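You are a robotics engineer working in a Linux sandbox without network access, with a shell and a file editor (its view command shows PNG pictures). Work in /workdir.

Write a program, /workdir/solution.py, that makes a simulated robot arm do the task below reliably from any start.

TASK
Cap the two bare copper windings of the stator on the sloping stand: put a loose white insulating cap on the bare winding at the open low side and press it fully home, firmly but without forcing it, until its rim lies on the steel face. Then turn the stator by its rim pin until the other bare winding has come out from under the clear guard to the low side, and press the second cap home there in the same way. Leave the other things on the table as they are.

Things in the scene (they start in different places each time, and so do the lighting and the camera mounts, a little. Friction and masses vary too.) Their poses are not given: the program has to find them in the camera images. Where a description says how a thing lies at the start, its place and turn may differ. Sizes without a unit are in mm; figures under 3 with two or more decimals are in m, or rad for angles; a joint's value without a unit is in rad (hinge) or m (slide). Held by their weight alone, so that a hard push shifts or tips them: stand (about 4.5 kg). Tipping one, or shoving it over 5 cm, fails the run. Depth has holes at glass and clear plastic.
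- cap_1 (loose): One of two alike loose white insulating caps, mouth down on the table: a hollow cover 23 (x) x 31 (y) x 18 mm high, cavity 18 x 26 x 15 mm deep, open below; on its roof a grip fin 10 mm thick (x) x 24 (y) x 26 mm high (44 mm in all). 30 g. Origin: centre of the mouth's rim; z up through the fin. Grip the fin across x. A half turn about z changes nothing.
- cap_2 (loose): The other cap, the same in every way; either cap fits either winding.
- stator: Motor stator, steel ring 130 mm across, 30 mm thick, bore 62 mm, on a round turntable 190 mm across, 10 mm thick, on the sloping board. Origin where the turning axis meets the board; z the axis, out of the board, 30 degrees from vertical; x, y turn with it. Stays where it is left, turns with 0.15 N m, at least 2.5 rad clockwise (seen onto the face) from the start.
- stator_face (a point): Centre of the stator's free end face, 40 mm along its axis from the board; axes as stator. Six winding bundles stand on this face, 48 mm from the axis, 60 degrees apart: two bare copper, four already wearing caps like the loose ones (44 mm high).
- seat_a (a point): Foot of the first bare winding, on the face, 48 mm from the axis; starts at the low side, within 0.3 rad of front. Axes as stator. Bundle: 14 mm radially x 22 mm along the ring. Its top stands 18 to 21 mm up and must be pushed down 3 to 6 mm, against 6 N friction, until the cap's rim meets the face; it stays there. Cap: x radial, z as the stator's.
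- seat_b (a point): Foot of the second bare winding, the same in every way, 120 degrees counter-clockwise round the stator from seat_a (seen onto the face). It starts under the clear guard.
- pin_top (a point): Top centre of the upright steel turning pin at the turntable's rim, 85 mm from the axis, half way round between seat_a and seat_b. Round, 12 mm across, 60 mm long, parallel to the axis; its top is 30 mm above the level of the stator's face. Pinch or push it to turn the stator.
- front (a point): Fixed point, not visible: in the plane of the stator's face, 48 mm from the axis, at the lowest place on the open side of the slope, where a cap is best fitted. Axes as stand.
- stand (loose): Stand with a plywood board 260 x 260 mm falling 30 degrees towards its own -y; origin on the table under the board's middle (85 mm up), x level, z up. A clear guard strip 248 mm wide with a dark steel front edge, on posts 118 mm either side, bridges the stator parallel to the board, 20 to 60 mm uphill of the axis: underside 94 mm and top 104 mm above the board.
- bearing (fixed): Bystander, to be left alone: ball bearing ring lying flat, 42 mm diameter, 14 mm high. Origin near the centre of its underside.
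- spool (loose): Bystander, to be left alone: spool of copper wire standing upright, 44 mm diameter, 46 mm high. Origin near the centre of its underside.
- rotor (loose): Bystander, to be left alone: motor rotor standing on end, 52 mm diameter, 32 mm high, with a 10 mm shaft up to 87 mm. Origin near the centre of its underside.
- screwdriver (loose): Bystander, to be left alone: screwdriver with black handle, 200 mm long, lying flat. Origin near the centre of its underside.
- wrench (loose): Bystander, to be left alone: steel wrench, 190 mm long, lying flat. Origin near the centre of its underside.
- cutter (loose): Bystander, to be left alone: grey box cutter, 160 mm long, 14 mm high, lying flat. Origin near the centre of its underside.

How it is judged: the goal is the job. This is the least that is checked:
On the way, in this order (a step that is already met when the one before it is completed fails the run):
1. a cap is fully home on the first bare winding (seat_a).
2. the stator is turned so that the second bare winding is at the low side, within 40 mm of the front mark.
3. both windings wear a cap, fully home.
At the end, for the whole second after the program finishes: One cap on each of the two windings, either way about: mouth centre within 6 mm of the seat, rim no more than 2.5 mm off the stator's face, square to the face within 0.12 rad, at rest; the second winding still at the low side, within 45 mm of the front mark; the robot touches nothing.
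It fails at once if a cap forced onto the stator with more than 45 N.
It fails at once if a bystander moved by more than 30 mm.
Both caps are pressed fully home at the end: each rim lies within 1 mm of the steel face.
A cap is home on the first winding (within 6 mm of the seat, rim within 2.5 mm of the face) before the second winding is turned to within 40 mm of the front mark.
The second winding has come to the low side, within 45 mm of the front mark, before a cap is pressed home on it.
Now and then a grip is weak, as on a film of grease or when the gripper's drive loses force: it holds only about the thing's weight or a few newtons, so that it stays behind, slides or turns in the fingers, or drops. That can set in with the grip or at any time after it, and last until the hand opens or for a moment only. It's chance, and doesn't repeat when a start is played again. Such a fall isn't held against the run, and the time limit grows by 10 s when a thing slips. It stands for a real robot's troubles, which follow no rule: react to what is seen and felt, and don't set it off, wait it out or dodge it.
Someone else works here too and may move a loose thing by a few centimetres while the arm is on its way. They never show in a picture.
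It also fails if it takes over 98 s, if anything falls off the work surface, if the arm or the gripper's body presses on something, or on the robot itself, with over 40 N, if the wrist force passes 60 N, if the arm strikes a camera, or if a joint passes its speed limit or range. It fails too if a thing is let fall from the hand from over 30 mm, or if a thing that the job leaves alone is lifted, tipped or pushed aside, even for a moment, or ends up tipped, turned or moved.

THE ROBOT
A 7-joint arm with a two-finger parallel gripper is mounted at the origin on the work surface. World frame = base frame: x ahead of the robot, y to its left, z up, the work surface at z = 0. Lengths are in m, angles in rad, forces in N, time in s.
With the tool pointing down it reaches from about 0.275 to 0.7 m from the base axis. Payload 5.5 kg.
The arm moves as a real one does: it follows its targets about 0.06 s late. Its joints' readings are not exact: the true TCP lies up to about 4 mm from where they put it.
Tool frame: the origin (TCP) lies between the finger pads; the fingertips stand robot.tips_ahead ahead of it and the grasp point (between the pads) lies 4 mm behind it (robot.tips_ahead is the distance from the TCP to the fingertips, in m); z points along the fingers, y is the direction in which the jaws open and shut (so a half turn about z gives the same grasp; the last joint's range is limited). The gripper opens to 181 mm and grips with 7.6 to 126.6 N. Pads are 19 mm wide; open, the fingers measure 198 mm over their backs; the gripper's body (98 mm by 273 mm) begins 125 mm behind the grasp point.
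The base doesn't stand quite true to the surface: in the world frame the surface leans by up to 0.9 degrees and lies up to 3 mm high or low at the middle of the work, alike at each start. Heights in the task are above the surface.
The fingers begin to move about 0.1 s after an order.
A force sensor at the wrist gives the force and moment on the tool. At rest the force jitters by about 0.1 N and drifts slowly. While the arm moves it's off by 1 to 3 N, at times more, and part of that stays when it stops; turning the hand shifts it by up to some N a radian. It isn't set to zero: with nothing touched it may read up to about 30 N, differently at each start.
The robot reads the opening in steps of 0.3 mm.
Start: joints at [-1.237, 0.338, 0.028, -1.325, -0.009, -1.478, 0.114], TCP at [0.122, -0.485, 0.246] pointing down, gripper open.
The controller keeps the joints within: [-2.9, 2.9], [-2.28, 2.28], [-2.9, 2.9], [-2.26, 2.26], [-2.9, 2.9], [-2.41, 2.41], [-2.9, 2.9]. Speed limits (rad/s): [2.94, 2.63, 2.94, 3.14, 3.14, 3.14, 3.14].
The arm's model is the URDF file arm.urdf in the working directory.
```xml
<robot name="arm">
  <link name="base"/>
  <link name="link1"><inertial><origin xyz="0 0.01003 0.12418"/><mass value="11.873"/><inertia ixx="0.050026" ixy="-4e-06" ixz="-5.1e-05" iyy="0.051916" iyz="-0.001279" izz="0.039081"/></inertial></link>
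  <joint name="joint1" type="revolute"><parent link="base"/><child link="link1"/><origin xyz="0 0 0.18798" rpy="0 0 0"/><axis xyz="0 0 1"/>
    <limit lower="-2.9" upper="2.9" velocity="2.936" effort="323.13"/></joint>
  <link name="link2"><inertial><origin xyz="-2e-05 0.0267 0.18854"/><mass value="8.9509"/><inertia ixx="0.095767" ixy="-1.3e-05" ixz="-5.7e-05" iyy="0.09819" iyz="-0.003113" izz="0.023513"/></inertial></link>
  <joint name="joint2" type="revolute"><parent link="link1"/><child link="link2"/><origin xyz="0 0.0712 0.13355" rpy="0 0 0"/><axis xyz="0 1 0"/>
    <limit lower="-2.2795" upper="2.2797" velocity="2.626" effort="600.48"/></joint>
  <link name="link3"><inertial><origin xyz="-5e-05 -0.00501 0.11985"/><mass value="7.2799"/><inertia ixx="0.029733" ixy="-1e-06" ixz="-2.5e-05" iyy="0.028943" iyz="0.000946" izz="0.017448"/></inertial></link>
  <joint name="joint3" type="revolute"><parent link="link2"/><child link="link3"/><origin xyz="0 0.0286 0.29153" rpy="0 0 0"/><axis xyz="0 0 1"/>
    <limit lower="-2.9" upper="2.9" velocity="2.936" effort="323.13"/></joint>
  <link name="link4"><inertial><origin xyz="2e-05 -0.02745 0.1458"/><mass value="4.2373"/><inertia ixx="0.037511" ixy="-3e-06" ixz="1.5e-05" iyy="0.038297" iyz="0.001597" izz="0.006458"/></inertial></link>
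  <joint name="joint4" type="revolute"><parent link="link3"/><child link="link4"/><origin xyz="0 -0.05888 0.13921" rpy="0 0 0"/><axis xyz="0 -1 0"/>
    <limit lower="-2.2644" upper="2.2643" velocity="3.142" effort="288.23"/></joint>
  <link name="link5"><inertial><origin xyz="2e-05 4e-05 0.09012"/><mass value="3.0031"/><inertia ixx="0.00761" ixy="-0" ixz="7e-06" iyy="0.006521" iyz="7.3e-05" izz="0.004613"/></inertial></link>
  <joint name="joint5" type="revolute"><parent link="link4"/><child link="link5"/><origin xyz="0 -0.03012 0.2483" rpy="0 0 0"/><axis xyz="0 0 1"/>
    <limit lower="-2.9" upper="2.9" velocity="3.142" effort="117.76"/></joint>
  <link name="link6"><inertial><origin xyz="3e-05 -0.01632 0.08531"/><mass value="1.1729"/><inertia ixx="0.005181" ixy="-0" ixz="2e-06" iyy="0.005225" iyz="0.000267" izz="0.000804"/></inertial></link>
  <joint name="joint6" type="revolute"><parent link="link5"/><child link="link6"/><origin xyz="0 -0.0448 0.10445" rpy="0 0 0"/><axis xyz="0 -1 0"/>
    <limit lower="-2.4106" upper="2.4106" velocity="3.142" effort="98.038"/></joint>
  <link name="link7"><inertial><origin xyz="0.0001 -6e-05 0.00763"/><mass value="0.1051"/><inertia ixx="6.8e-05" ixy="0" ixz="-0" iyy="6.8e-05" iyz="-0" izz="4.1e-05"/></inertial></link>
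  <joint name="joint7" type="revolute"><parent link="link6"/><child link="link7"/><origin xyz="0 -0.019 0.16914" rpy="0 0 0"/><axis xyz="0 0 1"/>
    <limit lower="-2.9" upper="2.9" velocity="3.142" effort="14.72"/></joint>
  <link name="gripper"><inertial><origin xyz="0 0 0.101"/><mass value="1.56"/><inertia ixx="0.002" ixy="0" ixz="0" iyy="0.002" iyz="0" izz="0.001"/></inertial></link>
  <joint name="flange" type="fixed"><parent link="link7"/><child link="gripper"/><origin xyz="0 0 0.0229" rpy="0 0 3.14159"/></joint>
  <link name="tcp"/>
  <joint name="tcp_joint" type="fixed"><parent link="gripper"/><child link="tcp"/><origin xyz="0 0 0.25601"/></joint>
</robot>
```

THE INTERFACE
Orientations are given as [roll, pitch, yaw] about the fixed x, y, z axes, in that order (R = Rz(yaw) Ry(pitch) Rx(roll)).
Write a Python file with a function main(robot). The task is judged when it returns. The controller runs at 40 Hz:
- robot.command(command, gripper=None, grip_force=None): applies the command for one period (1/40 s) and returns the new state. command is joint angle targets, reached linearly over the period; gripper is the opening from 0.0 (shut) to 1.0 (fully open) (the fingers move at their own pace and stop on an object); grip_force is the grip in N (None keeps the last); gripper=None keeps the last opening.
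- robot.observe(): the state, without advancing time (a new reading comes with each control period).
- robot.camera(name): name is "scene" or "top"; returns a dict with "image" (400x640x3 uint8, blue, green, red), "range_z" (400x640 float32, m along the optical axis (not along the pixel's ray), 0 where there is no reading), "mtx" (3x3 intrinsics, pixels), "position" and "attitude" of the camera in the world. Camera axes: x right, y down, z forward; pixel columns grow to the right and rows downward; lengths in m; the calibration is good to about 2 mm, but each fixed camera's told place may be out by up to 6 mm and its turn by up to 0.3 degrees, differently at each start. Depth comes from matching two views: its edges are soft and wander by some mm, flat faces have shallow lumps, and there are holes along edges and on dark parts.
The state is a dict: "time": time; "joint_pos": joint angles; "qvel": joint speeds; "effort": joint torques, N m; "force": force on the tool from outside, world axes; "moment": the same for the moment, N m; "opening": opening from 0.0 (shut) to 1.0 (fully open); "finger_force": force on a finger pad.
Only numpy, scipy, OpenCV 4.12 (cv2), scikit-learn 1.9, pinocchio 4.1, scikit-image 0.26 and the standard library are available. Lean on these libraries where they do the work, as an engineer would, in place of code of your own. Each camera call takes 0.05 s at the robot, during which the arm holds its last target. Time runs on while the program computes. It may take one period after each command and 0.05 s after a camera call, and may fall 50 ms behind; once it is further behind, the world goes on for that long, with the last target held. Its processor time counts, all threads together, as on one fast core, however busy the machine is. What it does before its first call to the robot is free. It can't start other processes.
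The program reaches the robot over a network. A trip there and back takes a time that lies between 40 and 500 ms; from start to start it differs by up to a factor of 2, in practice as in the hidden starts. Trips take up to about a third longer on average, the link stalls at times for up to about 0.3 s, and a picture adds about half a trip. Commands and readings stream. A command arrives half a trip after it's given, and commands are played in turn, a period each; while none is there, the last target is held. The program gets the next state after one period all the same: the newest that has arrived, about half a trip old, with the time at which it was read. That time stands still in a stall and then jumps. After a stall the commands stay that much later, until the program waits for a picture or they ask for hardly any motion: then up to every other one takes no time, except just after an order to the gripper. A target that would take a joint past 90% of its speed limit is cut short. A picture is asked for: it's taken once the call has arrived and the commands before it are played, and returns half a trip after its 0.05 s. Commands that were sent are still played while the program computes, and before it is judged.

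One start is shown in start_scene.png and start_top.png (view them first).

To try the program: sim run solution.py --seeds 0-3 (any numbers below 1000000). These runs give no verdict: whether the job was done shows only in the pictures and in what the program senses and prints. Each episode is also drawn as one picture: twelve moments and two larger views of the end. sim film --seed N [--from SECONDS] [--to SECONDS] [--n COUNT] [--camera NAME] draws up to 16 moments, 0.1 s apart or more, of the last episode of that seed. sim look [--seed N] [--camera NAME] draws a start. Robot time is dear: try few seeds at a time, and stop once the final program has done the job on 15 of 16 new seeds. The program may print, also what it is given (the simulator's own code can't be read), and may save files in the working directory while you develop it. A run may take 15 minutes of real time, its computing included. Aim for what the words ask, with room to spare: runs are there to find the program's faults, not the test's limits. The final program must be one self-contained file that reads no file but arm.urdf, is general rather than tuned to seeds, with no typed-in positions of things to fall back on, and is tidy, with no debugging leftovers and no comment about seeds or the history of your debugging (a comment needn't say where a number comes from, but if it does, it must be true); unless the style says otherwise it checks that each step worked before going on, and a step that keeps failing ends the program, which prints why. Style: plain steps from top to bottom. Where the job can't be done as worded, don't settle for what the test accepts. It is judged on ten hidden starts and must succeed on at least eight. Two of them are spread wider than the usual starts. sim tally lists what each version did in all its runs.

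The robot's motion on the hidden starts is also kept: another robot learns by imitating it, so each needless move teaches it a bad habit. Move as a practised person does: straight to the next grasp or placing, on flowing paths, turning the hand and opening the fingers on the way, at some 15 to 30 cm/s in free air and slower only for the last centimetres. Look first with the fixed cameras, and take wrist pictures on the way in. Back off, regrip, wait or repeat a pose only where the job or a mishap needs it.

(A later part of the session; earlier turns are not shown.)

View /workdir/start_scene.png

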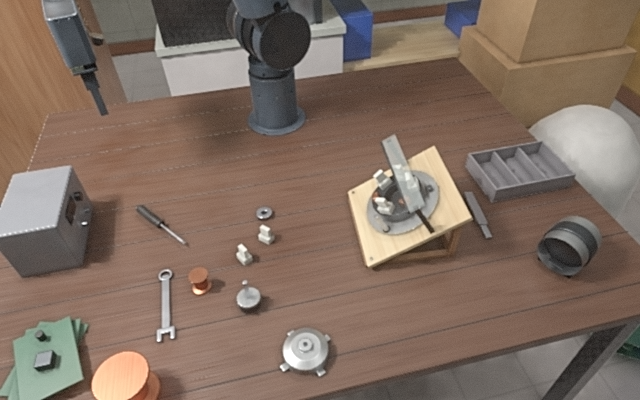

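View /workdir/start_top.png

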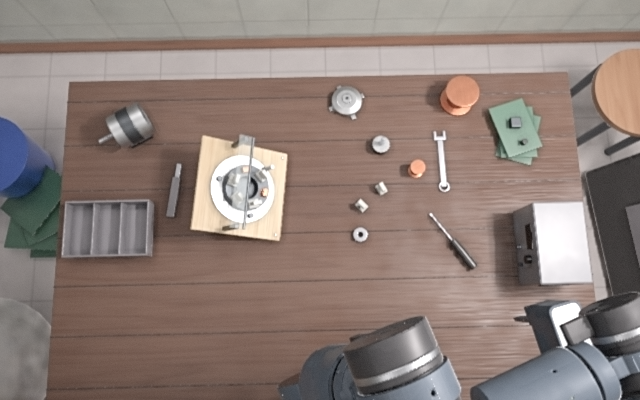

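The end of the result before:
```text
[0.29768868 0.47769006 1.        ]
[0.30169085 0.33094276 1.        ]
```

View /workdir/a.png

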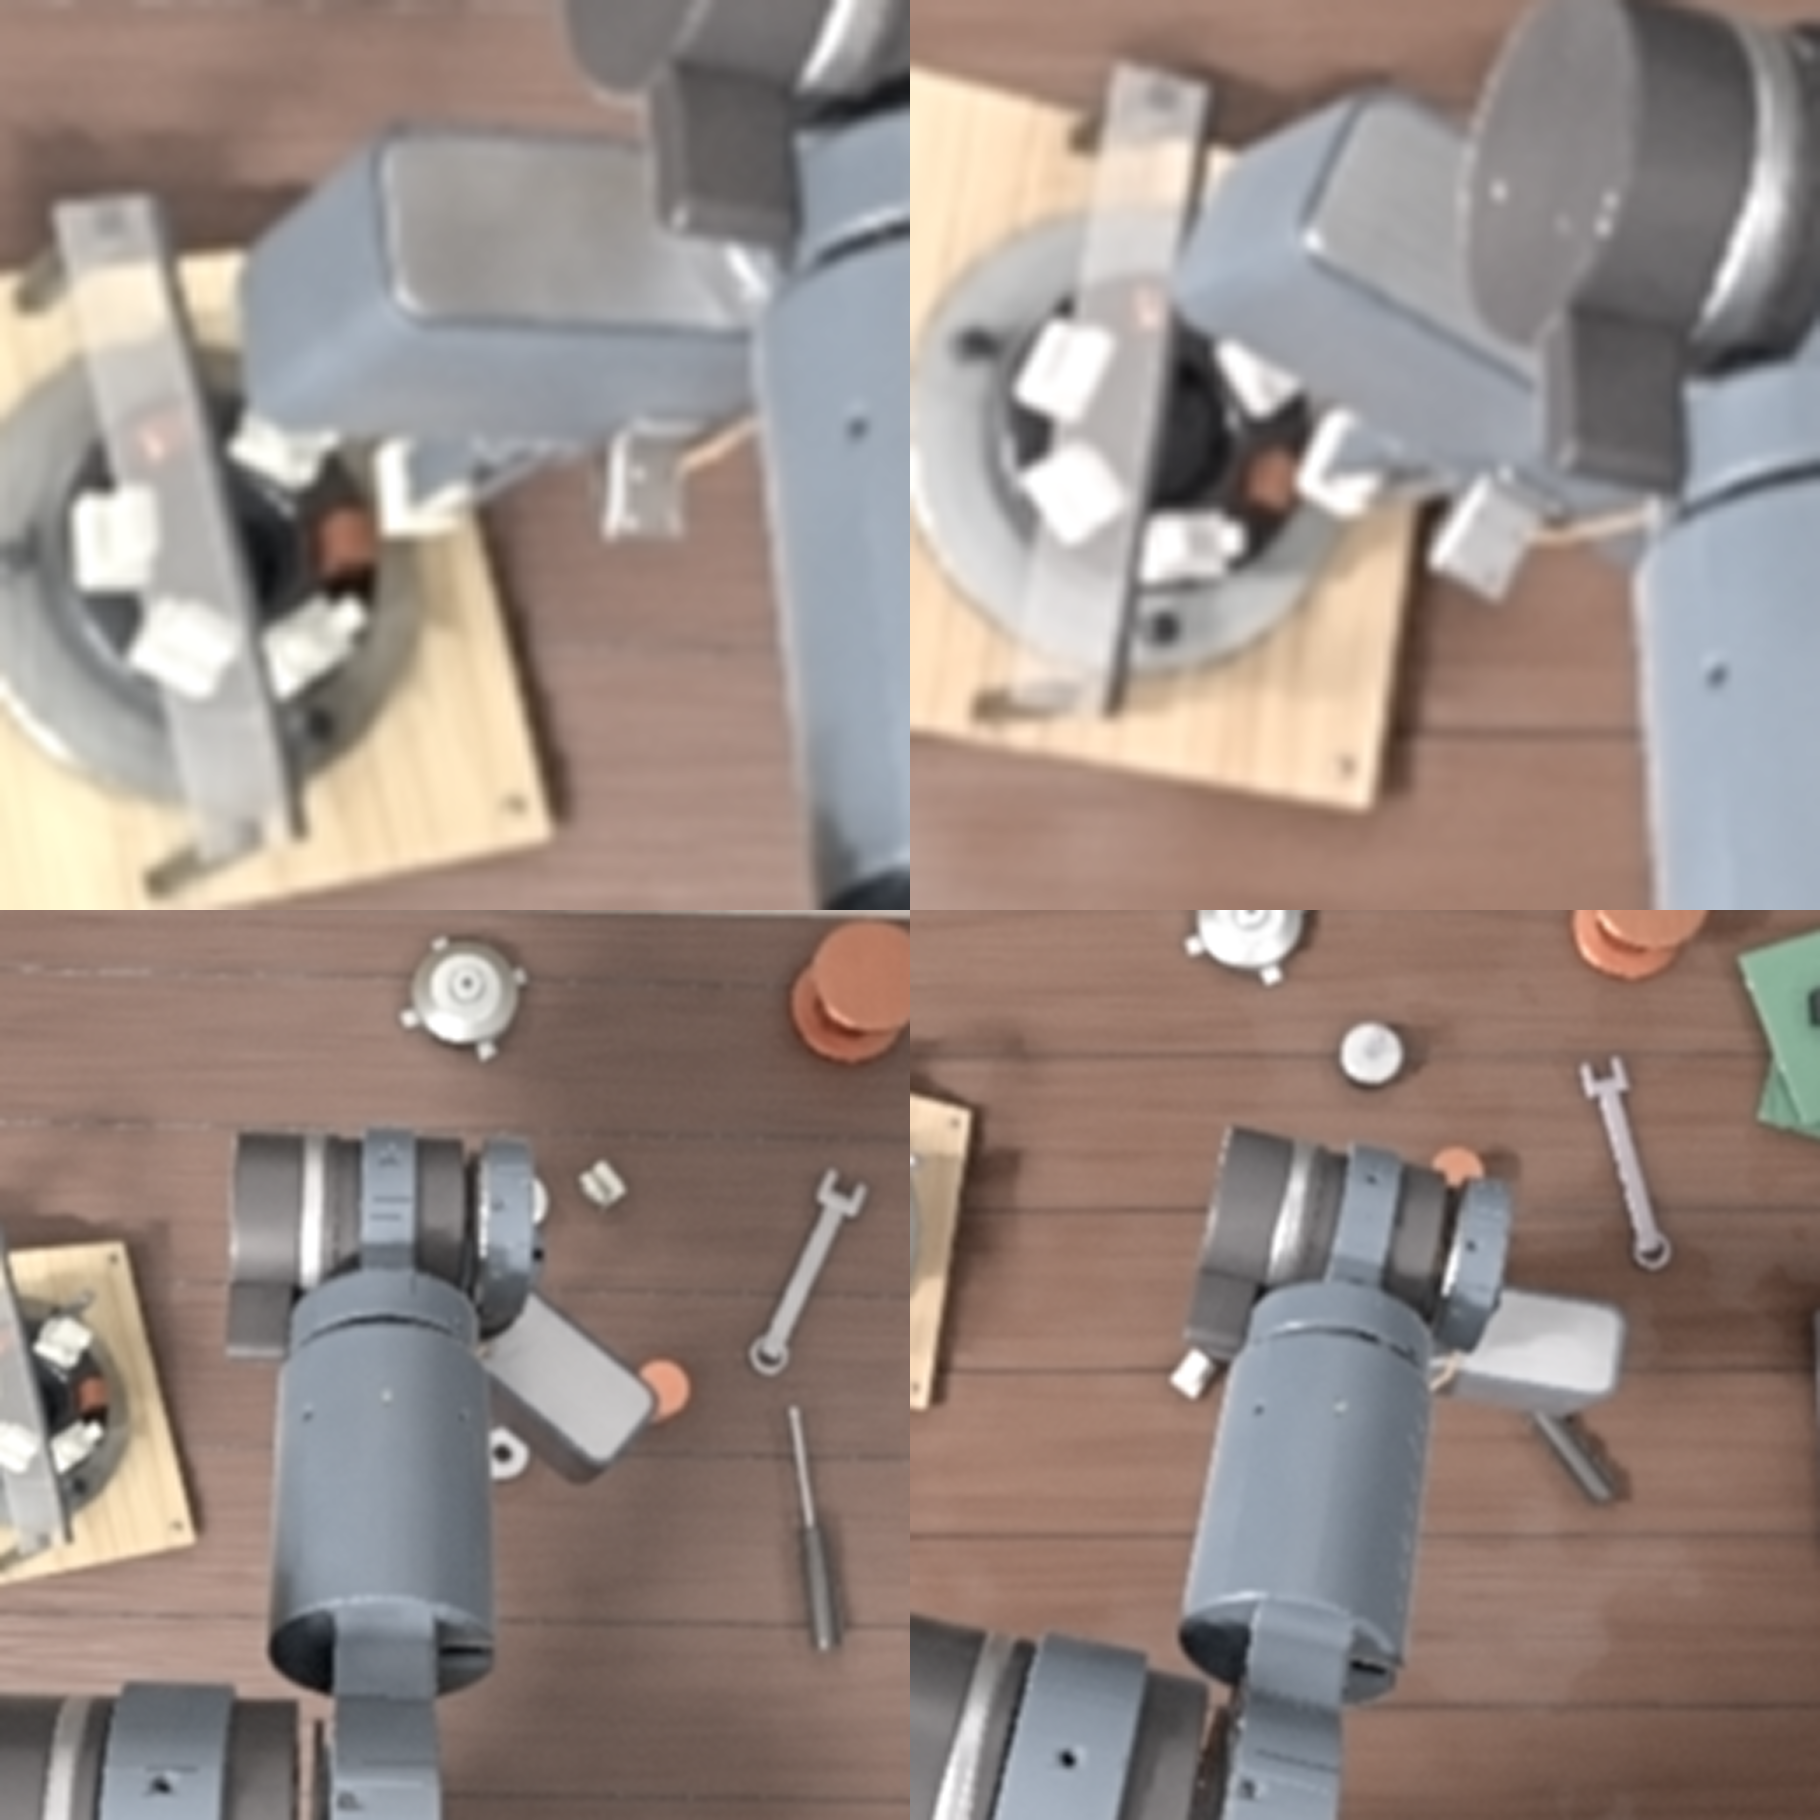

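```bash
cd /workdir; cat > solution.py <<'E'
"""Cap the two bare windings of the stator.

Things are located by fitting drawn models to the two fixed cameras' pictures. Each cap is
looked at once more in the hand, just above its winding, and pressed home with a light grip,
so that its fin slides in the pads long before the force could do harm.

Lengths are in m, except the outlines of solids (mm). Places are in the frame of the work surface.
"""
import cv2
import numpy as np
import pinocchio as pin
from numpy.lib.stride_tricks import sliding_window_view
from scipy.spatial.transform import Rotation

cv2.setNumThreads(1)


class Failed(Exception):
    """A step cannot be done; the message says why."""


def frame(xyz=(0, 0, 0), rotvec=(0, 0, 0)):
    T = np.eye(4)
    T[:3, :3] = cv2.Rodrigues(np.array(rotvec, float))[0]
    T[:3, 3] = xyz
    return T


def turn(angle):
    return frame(rotvec=(0, 0, angle))


def apply(T, points):
    return np.asarray(points) @ T[:3, :3].T + T[:3, 3]


inv = np.linalg.inv

# ---------------------------------------------------------------- shapes


class Solid:
    """Convex solid between two counter-clockwise outlines; its sides share `shades` colours."""

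    def __init__(self, lower, upper, shades=4):
        n = len(lower)
        self.points = np.vstack([lower, upper]) / 1000
        self.faces = [np.array([i, (i + 1) % n, (i + 1) % n + n, i + n]) for i in range(n)]
        self.faces += [np.arange(n, 2 * n), np.arange(n)[::-1]]
        self.shade = [i * shades // n for i in range(n)] + [shades, shades]
        self.shades = shades + 1
        a, b, c = (self.points[[face[k] for face in self.faces]] for k in range(3))
        self.normals = np.cross(b - a, c - b)
        self.offsets = (self.normals * a).sum(1)


def outline(x, y, z):
    return [(x[0], y[0], z), (x[1], y[0], z), (x[1], y[1], z), (x[0], y[1], z)]


def box(x, y, z):
    return Solid(outline(x, y, z[0]), outline(x, y, z[1]))


def cylinder(radius, z, sides, shades):
    a = np.arange(sides) * 2 * np.pi / sides
    return Solid(*(np.c_[radius * np.cos(a), radius * np.sin(a), np.full(sides, h)] for h in z), shades)


CAP = [box((-11.5, 11.5), (-15.5, 15.5), (0, 18)), box((-5, 5), (-12, 12), (18, 44))]
CAP_POINTS = np.vstack([solid.points for solid in CAP])
WINDING = box((-7, 7), (-11, 11), (0, 19))
PIN = cylinder(6, (-30, 30), 8, 2)
BOARD = box((-130, 130), (-130, 130), (-10, 0))
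BASE = [BOARD, cylinder(95, (0, 10), 48, 8), cylinder(65, (10, 40), 32, 8), cylinder(31, (40, 40.1), 16, 1)]
POSTS = [box((x - 5, x + 5), (35, 45), (0, 94)) for x in (-118, 118)]
GLASS = box((-124, 124), (20, 60), (94, 104))
GUARD_EDGE = box((-124, 124), (20, 23), (94, 104))
STATOR_BOUNDS = cylinder(72, (25, 80), 12, 1).points
FINGER = Solid(outline((-11.5, 11.5), (2, 14), -100), outline((-9, 9), (0.5, 7), 8))
# The rest of the hand is not drawn; what lies behind these boxes is left out of a fit.
BLINDS = [box((-20, 20), (-65, 65), (-135, -95)), box((-35, 35), (-142, 142), (-330, -130)),
          box((-72, -30), (-22, 22), (-215, -140))]

SLOPE = np.radians(30)
SEAT_RADIUS, PIN_RADIUS = 0.048, 0.085
SEAT_A, PIN_AT, SEAT_B = 0, 1, 2      # places round the stator, in sixths of a turn


# A stand is (x, y, yaw, angle of seat_a counter-clockwise from the front).
def board_frame(stand):
    return frame((stand[0], stand[1], 0.085), (0, 0, stand[2])) @ frame(rotvec=(SLOPE, 0, 0))


def face_frame(stand, angle, radius, height=0.0):
    """A place over the stator's face, `angle` from the front, with x pointing outwards."""
    return board_frame(stand) @ turn(angle - np.pi / 2) @ frame((radius, 0, 0.040 + height))


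def angle_of(stand, place):
    return stand[3] + place * np.pi / 3


def seat_frame(stand, place):
    return face_frame(stand, angle_of(stand, place), SEAT_RADIUS)


# A model is a list of groups; a group is a list of (frame, solid), drawn in that order.
def stand_model(stand, bare):
    board = board_frame(stand)
    groups = [[(board, solid) for solid in BASE]]
    for place in range(6):
        seat = seat_frame(stand, place)
        groups.append([(seat, solid) for solid in ([WINDING] if place in bare else CAP)])
    groups.append([(face_frame(stand, angle_of(stand, PIN_AT), PIN_RADIUS), PIN)])
    groups += [[(board, post)] for post in POSTS]
    return groups + [[(board, GLASS), (board, GUARD_EDGE)]]


def cap_model(cap):
    return [[(cap, solid) for solid in CAP]]


def hand_model(view, hand, width, cap=None):
    fingers = [(hand @ turn(a) @ frame((0, width / 2, 0)), FINGER) for a in (np.pi, 0)]
    far, near = fingers if apply(inv(hand), view.eye)[1] > 0 else fingers[::-1]
    parts = [far, near] if cap is None else [(cap, CAP[0]), far, (cap, CAP[1]), near]
    return [parts + [(hand, blind) for blind in BLINDS]]


# ---------------------------------------------------------------- pictures

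# Calibration of the cell: the work surface in the base frame, averaged from depth pictures.
SURFACE = frame((0.5, 0, -0.0005), (-0.014, 0.0032, 0)) @ frame((-0.5, 0, 0))
HIDDEN, TINTED = 127, 128             # labels: behind a blind; added behind the clear guard


class View:
    """One picture and its camera, whose told place is corrected by `shift` (x, y)."""

    def __init__(self, shot, shift=(0, 0)):
        self.shot = shot
        self.image = shot["image"].astype(np.float32)
        told = frame(shot["position"], Rotation.from_euler("xyz", shot["attitude"]).as_rotvec())
        pose = frame((*shift, 0)) @ inv(SURFACE) @ told
        self.eye = pose[:3, 3]
        self.to_pixels = shot["mtx"] @ inv(pose)[:3]
        self.to_rays = pose[:3, :3] @ inv(shot["mtx"])

    def project(self, points):
        p = np.asarray(points) @ self.to_pixels[:, :3].T + self.to_pixels[:, 3]
        return p[..., :2] / p[..., 2:]

    def point_at(self, pixel, height):
        ray = self.to_rays @ (*pixel, 1)
        return self.eye + ray * (height - self.eye[2]) / ray[2]

    def cloud(self):
        depth = self.shot["range_z"]
        v, u = np.indices(depth.shape)
        return self.eye + np.dstack([u, v, np.ones_like(u)]) @ self.to_rays.T * depth[..., None]

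    def window(self, points, margin):
        """(left, top, width, height) round the points; width and height are even."""
        uv = self.project(points)
        low = np.floor(uv.min(0) - margin).astype(int)
        return (*low, *(np.ceil((uv.max(0) + margin - low) / 2).astype(int) * 2))

    def crop(self, window, margin=0):
        x, y, w, h = window
        return cv2.getRectSubPix(self.image, (w + 2 * margin, h + 2 * margin), (x + (w - 1) / 2, y + (h - 1) / 2))


def draw(view, model, window, scale):
    """Picture of the model, `scale` times as fine as the camera's, with a label for each face."""
    x, y, w, h = window
    labels = np.zeros((round(h * scale), round(w * scale)), np.uint8)
    jobs, label = [], 1
    for group in model:
        T, solid = group[0]
        order = -np.linalg.norm(apply(T, solid.points.mean(0)) - view.eye)
        order = -np.inf if solid is BOARD else np.inf if group[-1][1] in BLINDS else order
        for T, solid in group:
            jobs.append((order, label, T, solid))
            label += solid.shades
    for _, label, T, solid in sorted(jobs):
        uv = (view.project(apply(T, solid.points)) - (x, y) + 0.5) * scale - 0.5
        uv = np.round(uv * 16).astype(np.int32)
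        if solid in BLINDS:
            cv2.fillConvexPoly(labels, cv2.convexHull(uv), HIDDEN, shift=4)
        elif solid is GLASS:
            labels |= cv2.fillConvexPoly(np.zeros_like(labels), cv2.convexHull(uv), TINTED, shift=4)
        else:
            eye = (view.eye - T[:3, 3]) @ T[:3, :3]
            for f in np.flatnonzero(solid.normals @ eye > solid.offsets):
                cv2.fillConvexPoly(labels, uv[solid.faces[f]], label + solid.shade[f], shift=4)
    return labels


def soften(image):
    """Blur as the lens does, and list the pixels in a column."""
    return cv2.GaussianBlur(image, (3, 3), 0.7).reshape(image.shape[0] * image.shape[1], -1)


def coverage(labels, fine):
    """The share each label has in each pixel of fine x fine cells, and the labels that occur."""
    h, w = labels.shape[0] // fine, labels.shape[1] // fine
    used = np.flatnonzero(np.bincount(labels.ravel()))
    column = np.zeros(256, int)
    column[used] = np.arange(len(used))
    pixel = (np.arange(h * fine) // fine * w)[:, None] + np.arange(w * fine) // fine
    counts = np.bincount((pixel * len(used) + column[labels]).ravel(), minlength=h * w * len(used))
    return soften(counts.reshape(h, w, -1).astype(np.float32) / fine ** 2), used


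class Patch:
    """A window of a view, compared with model(view, p). Every face takes the colour that suits it best."""

    def __init__(self, view, window, model, fine=4, shrink=1):
        self.view, self.window, self.model, self.fine, self.shrink = view, window, model, fine, shrink
        self.pixels = self.reduce(view.crop(window), shrink).reshape(-1, 3)
        self.mean = self.pixels.mean(0)
        self.pixels -= self.mean
        self.weights = np.ones((len(self.pixels), 1), np.float32)

    @staticmethod
    def reduce(image, factor):
        return cv2.resize(image, None, fx=1 / factor, fy=1 / factor, interpolation=cv2.INTER_AREA)

    def labels(self, p):
        return draw(self.view, self.model(self.view, p), self.window, self.fine / self.shrink)

    def compare(self, p):
        """Update colours, residuals and robust weights; `score` is the share of the variance explained."""
        self.shares, self.used = coverage(self.labels(p), self.fine)
        seen = self.shares[:, self.used == HIDDEN].sum(1) < 0.05
        for _ in range(2):
            weighted = (self.shares * (self.weights * seen[:, None])).T
            self.solver = inv(weighted @ self.shares + 0.02 * np.eye(len(self.used), dtype=np.float32)) @ weighted
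            self.colours = self.solver @ self.pixels
            self.residual = self.pixels - self.shares @ self.colours
            self.weights = seen[:, None] / (1 + self.residual ** 2 @ np.full((3, 1), 1 / 2000, np.float32))
        spread = self.pixels[seen].var(0).sum() * seen.sum() if seen.sum() > 30 else 0
        self.score = (spread - (self.residual[seen] ** 2).sum()) / (spread + 1e4)

    def linearise(self, p, steps):
        table = np.zeros((1, 256, 3), np.float32)
        table[0, self.used] = np.clip(self.colours, -self.mean, 300 - self.mean)

        def paint(p):
            return soften(self.reduce(cv2.LUT(cv2.merge([self.labels(p)] * 3), table), self.fine))

        slopes = np.stack([paint(p + step) - paint(p - step) for step in steps]) / 2
        self.slopes = slopes - self.shares @ (self.solver @ slopes)


def fit(patches, start, steps, spread=np.inf):
    """Gauss-Newton fit of the parameters to the patches; returns them and each patch's score.

    A step moves the picture by about half a pixel (0: fixed); `spread` is the doubt about `start`.
    """
    start, steps = np.array(start, float), np.array(steps, float)
    free = steps > 0
    pull = (40 * steps / spread)[free] ** 2
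    p, linearised_at = start.copy(), np.inf
    for _ in range(10):
        stale = (np.abs(p - linearised_at) > 0.8 * steps).any()
        linearised_at = p.copy() if stale else linearised_at
        normal, gradient = np.diag(pull + 30), -pull * (p - start)[free] / steps[free]
        for patch in patches:
            patch.compare(p)
            if stale:
                patch.linearise(p, np.diag(steps)[free])
            weighted = (patch.slopes * patch.weights).reshape(free.sum(), -1)
            normal += weighted @ patch.slopes.reshape(free.sum(), -1).T
            gradient += weighted @ patch.residual.ravel()
        move = np.linalg.solve(normal, gradient)
        p[free] += np.clip(1.3 * move, -4, 4) * steps[free]
        if np.abs(move).max() < 0.07:
            break
    return p, [patch.score for patch in patches]


def search(view, models, window, reach):
    """Slide each model up to `reach` pixels; returns the best one's index, its shift and its score."""
    _, _, w, h = window
    pixels = sliding_window_view(view.crop(window, reach) - 128, (h, w), (0, 1)).reshape(-1, h * w)
    masks, bases = [], np.zeros((len(models), 12, h * w), np.float32)
    for model, basis in zip(models, bases):
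        shares, used = coverage(draw(view, model, window, 3), 3)
        seen = shares[:, used == HIDDEN].sum(1) < 0.05
        faces = shares[:, (used != 0) & (used != HIDDEN)] * seen[:, None]
        mask = cv2.dilate(np.uint8(faces.sum(1) > 0.5).reshape(h, w), np.ones((7, 7))).ravel() * seen
        columns = np.c_[mask, faces[:, faces.sum(0) > 4] * mask[:, None]][:, :len(basis)]
        basis[:columns.shape[1]] = np.linalg.qr(columns)[0].T
        masks.append(mask.astype(np.float32))
    energy = ((pixels @ bases.reshape(-1, h * w).T) ** 2).reshape(-1, 3, *bases.shape[:2]).sum(1)
    variance = (pixels ** 2 @ np.transpose(masks)).reshape(-1, 3, len(models)).sum(1) - energy[..., 0]
    scores = energy[..., 1:].sum(-1) / (np.abs(variance) + 4e4)
    v, u, best = np.unravel_index(np.argmax(scores), (2 * reach + 1, 2 * reach + 1, len(models)))
    return best, np.array([u, v]) - reach, scores.max()


def shift_in_space(view, point, pixels):
    """The level move of a point that shifts its image by `pixels`."""
    return view.point_at(view.project(point) + pixels, point[2]) - point


# ---------------------------------------------------------------- finding things


def rough_stand(top):
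    """Place and yaw of the stand from the sloping patch of plywood colour."""
    points = top.cloud()
    x, y, z = np.moveaxis(points, -1, 0)
    blue, green, red = cv2.split(top.image)
    wood = (green > 0.78 * red) & (blue < 0.88 * green) & (z > 0.025) & (z < 0.18) & (x > 0.1) & (np.hypot(x, y) < 0.95)
    if wood.sum() < 500:
        raise Failed("the stand's board is not in the top picture")
    _, parts = cv2.connectedComponents(cv2.dilate(np.uint8(wood), np.ones((15, 15))))
    points = points[wood & (parts == np.argmax(np.bincount(parts[wood])))]
    terms, on_board = np.c_[points[:, :2], np.ones(len(points))], slice(None)
    for _ in range(3):
        plane = np.linalg.lstsq(terms[on_board], points[on_board, 2], rcond=None)[0]
        on_board = np.abs(terms @ plane - points[:, 2]) < 0.012
    yaw = np.arctan2(-plane[0], plane[1])
    middle = np.percentile(apply(turn(-yaw), points[on_board]), (1, 99), axis=0).mean(0)
    return np.r_[apply(turn(yaw), middle)[:2], yaw, 0]


def rough_angle(top, stand, bare, angles):
    """The angle that best puts the first bare winding on copper and the caps on white."""
    blue, green, red = cv2.split(cv2.GaussianBlur(top.image, (5, 5), 1))
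    capped = [place for place in range(6) if place not in bare]
    scores = []
    for angle in angles:
        tops = [face_frame(stand, angle + place * np.pi / 3, SEAT_RADIUS, 0.018)[:3, 3] for place in range(6)]
        u, v = np.round(top.project(tops)).astype(int).T
        scores.append(2 * (red[v, u] - green[v, u])[bare[0]] + blue[v, u][capped].sum() / 2)
    return angles[np.argmax(scores)]


def fit_board(view, stand, model, steps):
    window = view.window(apply(board_frame(stand), BOARD.points), 9)
    return fit([Patch(view, window, model, shrink=2)], stand, steps)[0]


def fit_stator(views, stand, model, steps=(0.001, 0.001, 0, 0.02), spread=np.inf):
    bounds = apply(board_frame(stand), STATOR_BOUNDS)
    return fit([Patch(view, view.window(bounds, 2), model) for view in views], stand, steps, spread)


def find_stand(top, scene, bare):
    """The stand, and for each camera the shift that makes the two agree on it."""
    def model(view, stand):
        return stand_model(stand, bare)

    stand = rough_stand(top)
    stand[3] = rough_angle(top, stand, bare, np.arange(-0.6, 0.61, 0.04))
    stand = fit_board(top, stand, model, (0.003, 0.003, 0.03, 0.06))
    from_top, (top_score,) = fit_stator([top], stand, model)
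    stand = fit_board(scene, from_top, model, (0.003, 0.003, 0, 0))
    from_scene, (scene_score,) = fit_stator([scene], stand, model, spread=(1, 1, 1, 0.005))
    if min(top_score, scene_score) < 0.5:
        raise Failed("the stator's model does not match the pictures")
    stand = (from_top + from_scene) / 2
    return stand, {"top": (stand - from_top)[:2], "scene": (stand - from_scene)[:2]}


UPRIGHT = [turn(yaw) for yaw in np.arange(12) * np.pi / 12]


def find_cap(view, near, reach, postures=UPRIGHT, others=()):
    """The frame of the cap within `reach` pixels of `near` (x, y), and its score."""
    at = frame((*near, 0))
    middle = np.r_[near, 0.02]
    window = (*np.round(view.project(middle)).astype(int) - 16, 32, 32)
    best, pixels, score = search(view, [cap_model(at @ T) for T in postures], window, reach)
    if score < 0.4:
        return at, score
    at = frame(shift_in_space(view, middle, pixels)) @ at

    def placed(p):
        return at @ frame((p[0], p[1], 0), (0, 0, p[2])) @ postures[best]

    window = view.window(apply(placed(np.zeros(3)), CAP_POINTS), 3)
    patch = Patch(view, window, lambda view, p: cap_model(placed(p)) + list(others), fine=6)
    p, _ = fit([patch], np.zeros(3), (0.001, 0.001, 0.08))
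    return placed(p), score


def find_loose_caps(top, stand, count):
    """The frames of the `count` most cap-like small bright things on the table."""
    blue = top.image[..., 0]
    ring = cv2.circle(np.zeros((21, 21), np.float32), (10, 10), 9, 1, 2)
    spots = cv2.blur(blue, (7, 7)) - cv2.filter2D(blue, -1, ring / ring.sum())
    v, u = np.nonzero((spots == cv2.dilate(spots, np.ones((11, 11)))) & (spots > 30))
    places = []
    for i in np.argsort(-spots[v, u]):
        point = top.point_at((u[i], v[i]), 0.025)
        x, y, _ = apply(turn(-stand[2]), point - (*stand[:2], 0))
        if point[0] > 0.2 and 0.27 < np.hypot(*point[:2]) < 0.8 and (abs(x) > 0.14 or abs(y) > 0.12):
            places.append(point[:2])
    found = sorted((find_cap(top, place, 2) for place in places[:count + 3]), key=lambda f: -f[1])
    caps = [cap for cap, score in found[:count] if score > 0.72]
    if len(caps) < count:
        raise Failed(f"{len(caps)} loose cap(s) seen on the table, {count} needed")
    return caps


def find_fingers(view, hand, width):
    """Level offset of the open fingers in the picture from `hand`; None if they are not seen well."""
    half = 500 * width + 8
    window = view.window(apply(hand, box((-10, 10), (-half, half), (-60, 8)).points), 5)
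    dark = View(view.shot)
    vars(dark).update(vars(view))
    dark.image = np.minimum(view.image, np.percentile(view.crop(window), 70, axis=(0, 1)).astype(np.float32))
    _, pixels, score = search(dark, [hand_model(dark, hand, width)], window, 5)
    if score < 0.55:
        return None
    window = (*(window[:2] + pixels), *window[2:])
    patch = Patch(dark, window, lambda view, p: hand_model(view, frame((*p, 0)) @ hand, width), fine=6)
    return fit([patch], shift_in_space(dark, hand[:3, 3], pixels)[:2], (0.0012, 0.0012), 0.003)[0]


# ---------------------------------------------------------------- the arm

RATE = 40
STROKE = 0.181
MODEL = pin.buildModelFromUrdf("arm.urdf")
DATA = MODEL.createData()
TCP = MODEL.getFrameId("tcp")
MOVING = [0, 1, 3, 4, 5, 6]           # the third joint keeps its angle, so the elbow stays up
DOWN = frame(rotvec=(np.pi, 0, 0))
SHOULDER, WRIST, REACH = np.array([0, 0, 0.3215]), (0, 0, -0.448), 0.768
FAST, TURN_SPEED = 0.28, 1.4          # m/s, rad/s


def sag(xy):
    """How much lower the hand is than its joints say; calibrated by touching the surface."""
    return 0.0045 * np.hypot(*xy) - 0.0012


def forward(q):
    pin.framesForwardKinematics(MODEL, DATA, np.asarray(q))
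    T = inv(SURFACE) @ DATA.oMf[TCP].homogeneous
    T[2, 3] -= sag(T[:2, 3])
    return T


def inverse(T, q):
    goal = SURFACE @ frame((0, 0, sag(T[:2, 3]))) @ T
    q = q.copy()
    for _ in range(15):
        J = pin.computeFrameJacobian(MODEL, DATA, q, TCP, pin.LOCAL_WORLD_ALIGNED)
        now = pin.updateFramePlacement(MODEL, DATA, TCP)
        error = np.concatenate([goal[:3, 3] - now.translation, pin.log3(goal[:3, :3] @ now.rotation.T)])
        q[MOVING] += np.linalg.solve(J[:, MOVING], error)
        if np.abs(error).max() < 2e-4 and (np.abs(q) < MODEL.upperPositionLimit - 0.03).all():
            return q
    raise Failed(f"the hand cannot reach {T[:3, 3].round(3)}")


# Paths run through poses (x, y, z, tilt about x, tilt about y, spin); the spin is not wrapped.
def frame_of(pose):
    return frame(pose[:3], (pose[3], pose[4], 0)) @ turn(pose[5]) @ DOWN


def pose_of(T, spin):
    """The pose of a tool frame, or of its half turn, whose spin is nearest to `spin`."""
    tilt = Rotation.align_vectors([-T[:3, 2]], [(0, 0, 1)])[0]
    x = tilt.inv().apply(T[:3, 0])
    return np.r_[T[:3, 3], tilt.as_rotvec()[:2], spin + (np.arctan2(x[1], x[0]) - spin + np.pi / 2) % np.pi - np.pi / 2]


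def within_reach(T, pivot):
    """Lean the hand about `pivot` as far as is needed for the arm to reach its wrist."""
    to_wrist, to_shoulder = apply(T, WRIST) - pivot, SHOULDER - pivot
    a, b = np.linalg.norm(to_wrist), np.linalg.norm(to_shoulder)
    lean = np.arccos(to_wrist @ to_shoulder / (a * b)) - np.arccos(np.clip((a * a + b * b - REACH ** 2) / (2 * a * b), -1, 1))
    axis = np.cross(to_wrist, to_shoulder)
    return frame(pivot, max(lean, 0) * axis / np.linalg.norm(axis)) @ frame(-pivot) @ T


def smooth_path(start, legs, blend):
    """One pose a period along the legs (pose, speed), with corners rounded over `blend` seconds."""
    poses, times = [start], [0]
    for pose, speed in legs:
        d = pose - poses[-1]
        times.append(times[-1] + max(np.linalg.norm(d[:3]) / speed, np.linalg.norm(d[3:]) / TURN_SPEED, 1e-3))
        poses.append(pose)
    n = int(blend * RATE)
    t = np.arange(1 - n, np.ceil(times[-1] * RATE) + n) / RATE
    kernel = np.hanning(n + 2)[1:-1]
    return np.stack([np.convolve(np.interp(t, times, c), kernel / kernel.sum(), "valid") for c in np.transpose(poses)], 1)


class Arm:
    """The robot. `offset` is where the cameras see the hand, less where its joints put it."""

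    def __init__(self, robot):
        self.robot = robot
        self.state = robot.observe()
        self.q = np.array(self.state["joint_pos"])
        T = forward(self.q)
        self.pose = pose_of(T, np.arctan2(T[1, 0], T[0, 0]))
        self.offset = np.zeros(3)
        self.shifts = {"top": (0, 0), "scene": (0, 0)}
        self.fingers = (None, None)

    @property
    def hand(self):
        return frame(self.offset) @ forward(self.state["joint_pos"])

    @property
    def width(self):
        return self.state["opening"] * STROKE

    @property
    def force(self):
        return self.state["force"] @ SURFACE[:3, :3]

    def aim(self, T, spin, pivot=None):
        """The pose that brings the hand to the frame T."""
        T = frame(-self.offset) @ T
        return pose_of(within_reach(T, T[:3, 3] if pivot is None else pivot - self.offset), spin)

    def set_fingers(self, width, force=None):
        self.fingers = (width / STROKE, force)

    def step(self, pose):
        self.pose, self.q = pose, inverse(frame_of(pose), self.q)
        self.state = self.robot.command(self.q, *self.fingers)

    def wait(self, seconds, until=lambda: False):
        for _ in range(round(seconds * RATE)):
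            self.step(self.pose)
            if until():
                return True
        return False

    def move(self, legs, blend=0.55, until=lambda: False, brake=0):
        """Follow the legs; if `until` comes true, stop within `brake` periods and return True."""
        path = smooth_path(self.pose, legs, blend)
        last = len(path) - 1

        def at(index):
            whole = min(int(index), last - 1)
            return path[whole] + (path[whole + 1] - path[whole]) * (min(index, last) - whole)

        index = 0.0
        while index < last:
            ahead = inverse(frame_of(at(index + 1)), self.q)
            index += min(1, 0.6 / max((np.abs(ahead - self.q) * RATE / MODEL.velocityLimit).max(), 1e-6))
            self.step(at(index))
            if until():
                for pace in np.linspace(1, 0, brake + 2)[1:-1]:
                    index += pace
                    self.step(at(index))
                return True
        return False

    def look(self, *names):
        views = [View(self.robot.camera(name), self.shifts[name]) for name in names]
        self.state = self.robot.observe()
        return views


# ---------------------------------------------------------------- the steps

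GRIP_FORCE = 13.0       # N: the fin slides in the pads at about 20 N
GRIP_HEIGHT = 0.034     # TCP above the cap's rim, which leaves the fin 8 mm to slide
FIN, OPEN, PARTED = 0.010, 0.040, 0.030
CLEAR = 0.112           # fingertips and a carried cap travel this high, above the rotor's shaft
LOOK_HEIGHT = 0.050     # rim above the stator's face when the held cap is looked at
HOME_FORCE = 12.0       # N: twice the winding's friction
GRASP = turn(np.pi / 2) @ DOWN        # the hand's axes on a cap


def lift(height):
    return frame((0, 0, height))


def held_cap(grip):
    """The cap in the tool frame, for a grip (slide along the fin, depth, pitch)."""
    return frame((grip[0], 0, 0), (0, grip[2], 0)) @ lift(grip[1]) @ inv(GRASP)


def clear_of_guard(hand, stand):
    """Roll the hand about its TCP, if need be, so that its wide body passes the guard."""
    guard = apply(board_frame(stand), [(x, y, z) for x in np.linspace(-0.124, 0.124, 25)
                                       for y, z in ((0.02, 0.094), (0.02, 0.104), (-0.01, 0.084), (0.06, 0.104))])
    for roll in sorted(np.arange(-0.35, 0.36, 0.05), key=abs):
        rolled = hand @ frame(rotvec=(roll, 0, 0))
        x, y, z = apply(inv(rolled), guard).T
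        if not ((np.abs(x) < 0.062) & (np.abs(y) < 0.149) & (z < -0.117)).any():
            return rolled
    raise Failed("the cap lies too close to the guard for the hand")


def pick_up(arm, stand, cap, way):
    """Go by the legs `way` to the cap, look once more and grip it. Returns (grip, cap), or (None, cap)."""
    def grasp(cap, height=0.0):
        hand = clear_of_guard(cap @ lift(GRIP_HEIGHT) @ GRASP, stand)
        return arm.aim(hand @ lift(-height), spin)

    bearing = np.arctan2(cap[1, 3], cap[0, 3])
    spin = np.clip(((way[-1][0] if way else arm.pose)[5] + stand[2]) / 2, bearing - 1.0, bearing + 1.0)
    above = CLEAR + 0.008 - GRIP_HEIGHT
    arm.set_fingers(OPEN)
    arm.move(way + [(grasp(cap, above), FAST)])
    scene, = arm.look("scene")
    offset = find_fingers(scene, arm.hand, arm.width)
    if offset is not None:
        arm.offset[:2] += offset
    hand = hand_model(scene, arm.hand, arm.width)
    seen, score = find_cap(scene, cap[:2, 3], 4, others=hand)
    if score < 0.6:
        seen, score = find_cap(scene, cap[:2, 3], 24, others=hand)
    if score < 0.55:
        return None, None
    spin = arm.pose[5]
    arm.move([(grasp(seen, above - 0.025), 0.15), (grasp(seen, 0.022), 0.15), (grasp(seen), 0.06)], blend=0.4)
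    arm.set_fingers(0, GRIP_FORCE)
    arm.wait(1.2, until=lambda: arm.width < FIN + 0.0015 and arm.state["finger_force"] > 3)
    if abs(arm.width - FIN) > 0.002:
        return None, seen
    upright = arm.hand[:3, :3].T @ (0, 0, -1)
    return np.array([0, GRIP_HEIGHT, np.arctan2(upright[0], upright[2])]), seen


def over_seat(arm, stand, place, grip, height, swing=0.0, nudge=(0, 0)):
    """The pose that holds the cap `height` above its seat, swung about its own axis."""
    cap = seat_frame(stand, place) @ frame((*nudge, height), (0, 0, swing))
    return arm.aim(cap @ inv(held_cap(grip)), stand[2], pivot=cap[:3, 3])


def viewing_swing(top, stand, place):
    """The least swing of the hand at which its body does not hide the cap from the top camera."""
    for swing in np.arange(0, -0.5, -0.05):
        _, along_fin, up = apply(inv(seat_frame(stand, place) @ frame((0, 0, LOOK_HEIGHT), (0, 0, swing))), top.eye)
        if abs(along_fin) > 0.27 * up:
            break
    return swing


def look_at_held_cap(arm, stand, bare, grip):
    """Refit the stator, the hand's offset and the grip to both cameras' pictures."""
    arm.wait(0.1)
    views = arm.look("scene", "top")
    hand = arm.hand

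    def with_hand(view, stand, p):
        moved = frame(p[:3]) @ hand
        return stand_model(stand, bare) + hand_model(view, moved, FIN, moved @ held_cap(p[3:]))

    p = np.r_[0, 0, 0, grip]
    stand, scores = fit_stator(views, stand, lambda view, stand: with_hand(view, stand, p), spread=(0.001, 0.001, 1, 0.05))
    bounds = apply(hand, box((-18, 18), (-14, 14), (-35, 36)).points)
    patches = [Patch(view, view.window(bounds, 4), lambda view, p: with_hand(view, stand, p), fine=6) for view in views]
    p, held = fit(patches, p, (0.001, 0.001, 0.001, 0.001, 0.001, 0.05), (0.004, 0.004, 0.0015, 0.004, 0.0015, 0.04))
    print('held', (p * 1000).round(1), np.round(scores, 2), np.round(held, 2), (stand * 1000).round(1))
    arm.offset += p[:3]
    return stand, p[3:]


def press_home(arm, stand, place, grip, nudge):
    """Lower the cap over the winding until it is pressed firmly. Returns the height of first contact and of the stop."""
    seat = seat_frame(stand, place)
    zero = arm.force
    trace = []

    def stopped():
        height = (inv(seat) @ arm.hand @ held_cap(grip))[2, 3]
        force = (arm.force - zero) @ seat[:3, 2]
        trace.append((height, force))
        return force > HOME_FORCE or (force > 4 and 0.0095 < height < 0.028)

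    stages = (0.034, 0.05), (0.009, 0.025), (-0.003, 0.008), (-0.013, 0.0025)
    arm.move([(over_seat(arm, stand, place, grip, h, nudge=nudge), speed) for h, speed in stages], blend=0.3, until=stopped)
    height, force = trace[-1]
    arm.wait(0.2)
    print('press', round(height * 1000, 1), round(force, 1), 'then', ((arm.force - zero) @ seat[:3, :3]).round(1))
    return force > HOME_FORCE and height < 0.003


NUDGES = (0, 0), (0, 0.0025), (0, -0.0025), (0.0025, 0), (-0.0025, 0)


def cap_winding(arm, top, stand, bare, cap, way):
    """Put the cap on the first of the bare windings and let go. Returns the stand as last seen."""
    place = bare[0]
    grip, cap = pick_up(arm, stand, cap, way)
    if grip is None:
        raise Failed("no grip")
    swing = viewing_swing(top, stand, place)
    up = arm.aim(arm.hand @ lift(-CLEAR), arm.pose[5])
    legs = [(up, 0.2), (over_seat(arm, stand, place, grip, LOOK_HEIGHT + 0.03, swing), FAST),
            (over_seat(arm, stand, place, grip, LOOK_HEIGHT, swing), 0.08)]
    if arm.move(legs, until=lambda: arm.width < FIN - 0.004, brake=10):
        raise Failed("lost")
    for nudge in NUDGES:
        stand, grip = look_at_held_cap(arm, stand, bare, grip)
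        if press_home(arm, stand, place, grip, nudge):
            break
        arm.move([(over_seat(arm, stand, place, grip, 0.03, nudge=nudge), 0.06), (over_seat(arm, stand, place, grip, LOOK_HEIGHT, swing), 0.06)], blend=0.3)
    else:
        raise Failed("the cap does not go over the winding")
    arm.set_fingers(PARTED)
    if not arm.wait(1.0, until=lambda: arm.width > FIN + 0.003):
        raise Failed("the fingers do not open")
    return stand


def back_off(arm, distance, speed):
    return arm.aim(frame(arm.offset) @ frame_of(arm.pose) @ lift(-distance), arm.pose[5]), speed


def turn_stator(arm, stand):
    """Take the pin between the parted fingers and push it round until seat_b is at the front."""
    def at_pin(angle, tips):
        hand = face_frame(stand, angle, PIN_RADIUS, tips + 0.008) @ turn(-0.15 * angle) @ DOWN
        return arm.aim(hand, stand[2] + 0.85 * angle - np.pi / 2)

    start = angle_of(stand, PIN_AT)
    end = -np.pi / 3 - (PARTED / 2 - 0.006) / PIN_RADIUS
    arm.move([back_off(arm, 0.036, 0.12), (at_pin(start, 0.06), 0.18), (at_pin(start, 0.04), 0.1), (at_pin(start, 0.014), 0.05)]
             + [(at_pin(angle, 0.014), 0.09) for angle in np.linspace(start, end, 20)[1:]], blend=0.4)
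    top, = arm.look("top")
    bare = [SEAT_B]
    hand = hand_model(top, arm.hand, arm.width)
    stand = np.r_[stand[:3], rough_angle(top, stand, bare, np.arange(-2.5, 0.4, 0.04))]
    stand, scores = fit_stator([top], stand, lambda view, stand: stand_model(stand, bare) + hand, (0, 0, 0, 0.02))
    print('turned', angle_of(stand, SEAT_B), scores)
    if abs(angle_of(stand, SEAT_B)) > 0.3:
        raise Failed("not turned")
    return stand


def main(robot):
    arm = Arm(robot)
    try:
        top, scene = arm.look("top", "scene")
        stand, arm.shifts = find_stand(top, scene, [SEAT_A, SEAT_B])
        top = View(top.shot, arm.shifts["top"])
        caps = find_loose_caps(top, stand, 2)
        first, second = sorted(caps, key=lambda cap: -np.linalg.norm(cap[:2, 3] - stand[:2]))
        print('stand', (stand * 1000).round(1), first[:2, 3].round(3), second[:2, 3].round(3))
        stand = cap_winding(arm, top, stand, [SEAT_A, SEAT_B], first, [])
        stand = turn_stator(arm, stand)
        stand = cap_winding(arm, top, stand, [SEAT_B], second, [back_off(arm, 0.06, 0.15)])
        arm.move([back_off(arm, 0.08, 0.15)])
        print("Both windings are capped.")
    except Failed as why:
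        print("Stopped:", why)
E
cat > hook.py <<'E'

import pickle as _pk
_LOG=[];_PICS=[];_EV=[]
class _R:
    def __init__(s,r): s.r=r; s.tips_ahead=r.tips_ahead
    def observe(s): return s.r.observe()
    def command(s,q,g=None,f=None):
        st=s.r.command(q,g,f); _LOG.append((np.array(q),g,st)); return st
    def camera(s,n):
        c=s.r.camera(n); _PICS.append((n,c,s.r.observe(),len(_LOG))); return c
_main=main
def _wrap(name):
    f=globals()[name]
    def g(arm,*a,**k):
        import copy
        ev=dict(name=name,args=copy.deepcopy([x for x in a if not isinstance(x,View)]),offset=arm.offset.copy(),shifts=arm.shifts,i0=len(_LOG),p0=len(_PICS),t0=arm.state['time']);_EV.append(ev)
        r=f(arm,*a,**k); ev.update(ret=copy.deepcopy(r),i1=len(_LOG),offset1=arm.offset.copy(),t1=arm.state['time']); return r
    globals()[name]=g
def main(robot):
    for n in ('pick_up','look_at_held_cap','press_home','turn_stator'): _wrap(n)
    try: _main(_R(robot))
    finally:
        key=int(abs(_PICS[0][1]['position'][0])*1e7); print('key',key)
        _pk.dump((_LOG,_PICS,_EV),open(f'data/r_{key}.pkl','wb'))
E
cat > probe.py <<'E'

_press=press_home
def press_home(arm,stand,place,grip,nudge):
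    seat=seat_frame(stand,place); zero=arm.force
    pos=lambda:(inv(seat)@arm.hand@held_cap(grip))[:3,3]
    F=lambda:(arm.force-zero)@seat[:3,:3]
    at20=[]
    def hit():
        if pos()[2]<.021 and not at20: at20.append(pos())
        return F()[2]>4 and pos()[2]<.028
    P=lambda h,d=(0,0):over_seat(arm,stand,place,grip,h,nudge=np.add(nudge,d))
    if arm.move([(P(.034),.05),(P(.009),.025)],blend=.3,until=hit) or arm.wait(.5,until=hit):
        print('MISS',np.round(at20,4)*1000);arm.wait(.5);return False
    out=[]
    for ax in (0,1):
        for sg in (1,-1):
            arm.wait(.3); zero=arm.force; d=np.zeros(2); d[ax]=sg*.007; tr=[]
            def touch(): tr.append((pos()[ax],-sg*F()[ax])); return len(tr)>3 and min(t[1] for t in tr[-3:])>1.4
            arm.move([(P(.009,d),.0025)],blend=.2,until=touch); out.append(tr[-3][0]*1000)
            arm.move([(P(.009),.01)],blend=.2)
    c=[(out[0]+out[1])/2,(out[2]+out[3])/2]
    print('PROBE at20',np.round(at20,4)*1000,'walls',np.round(out,1),'centre',np.round(c,1)); _EV[-1]['truth']=c
    zero=arm.force
    arm.move([(P(-.003),.008),(P(-.013),.0025)],blend=.3,until=lambda:F()[2]>12);print('home',pos()*1000,F()); _EV[-1]['home']=pos()[2]
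    arm.wait(.2);return True
E
cat solution.py hook.py probe.py > dev.py; sim run dev.py --seeds 0-1
```

```text
seed 0: ran (45.56 s, 0.46 s of it while the program computed)
  peaks (forces smoothed over 0.04 s; joint_speed as a share of its limit): {'wrist_N': 27.99, 'joint_speed': 0.51}
  printed:
    stand [ 558.    76.6 -287.    96.4] [ 0.558 -0.274] [ 0.434 -0.182]
    held [  0.    1.6   0.4   0.7  33.5 -14.9] [0.84 0.85] [0.91 0.94] [ 558.    76.6 -287.   100.8]
    PROBE at20 [[ 0.1  0.  20.8]] walls [ 2.7 -1.4  2.7 -0.8] centre [0.7 1. ]
    home [-0.05988653  1.6278844   0.94460932] [-1.89787545  1.45085485 17.80797789]
    turned -0.01740820392784137 [np.float64(0.8626639556152201)]
    held [  1.5   1.8   0.1   1.7  33.2 -18.3] [0.86 0.84] [0.91 0.95] [  558.     76.7  -287.  -2108.9]
    PROBE at20 [[-1.1  1.  20.5]] walls [ 2.5 -1.7  2.1  2.6] centre [0.4 2.4]
    home [0.23302068 0.843524   0.80567786] [-7.7716333   1.02891469 18.1678303 ]
    Both windings are capped.
    key 2663209
seed 1: ran (44.78 s, 0.71 s of it while the program computed)
  peaks (forces smoothed over 0.04 s; joint_speed as a share of its limit): {'wrist_N': 19.77, 'joint_speed': 0.52}
  printed:
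    stand [ 477.1  284.1  272.5 -147. ] [ 0.692 -0.193] [ 0.51  -0.058]
    held [  0.2  -3.5   2.    2.3  37.5 -60.5] [0.87 0.83] [0.84 0.93] [ 477.1  283.9  272.5 -147.7]
    PROBE at20 [[-0.4  0.4 20.9]] walls [ 1.8  1.8  2.3 -0.9] centre [1.8 0.7]
    home [ 0.13902138  0.24395415 -0.61695651] [ 0.86562104 -1.33668958 14.71107378]
    turned 0.003472696535335107 [np.float64(0.8466015026103558)]
    held [ -0.8  -2.7   0.1   3.1  35.8 -36.6] [0.88 0.84] [0.9  0.93] [  476.9   283.6   272.5 -2095.6]
    PROBE at20 [[-0.6  0.6 20.5]] walls [ 1.9  2.2  3.3 -0. ] centre [2.1 1.7]
    home [ 0.16507417  0.15541136 -1.44340618] [-0.4595302  -3.64446344 14.48162954]
    Both windings are capped.
    key 2656217
seed 0 drawn, picture: /workdir/pics/film_22_0.png
seed 1 drawn, picture: /workdir/pics/film_22_1.png
2 run
```

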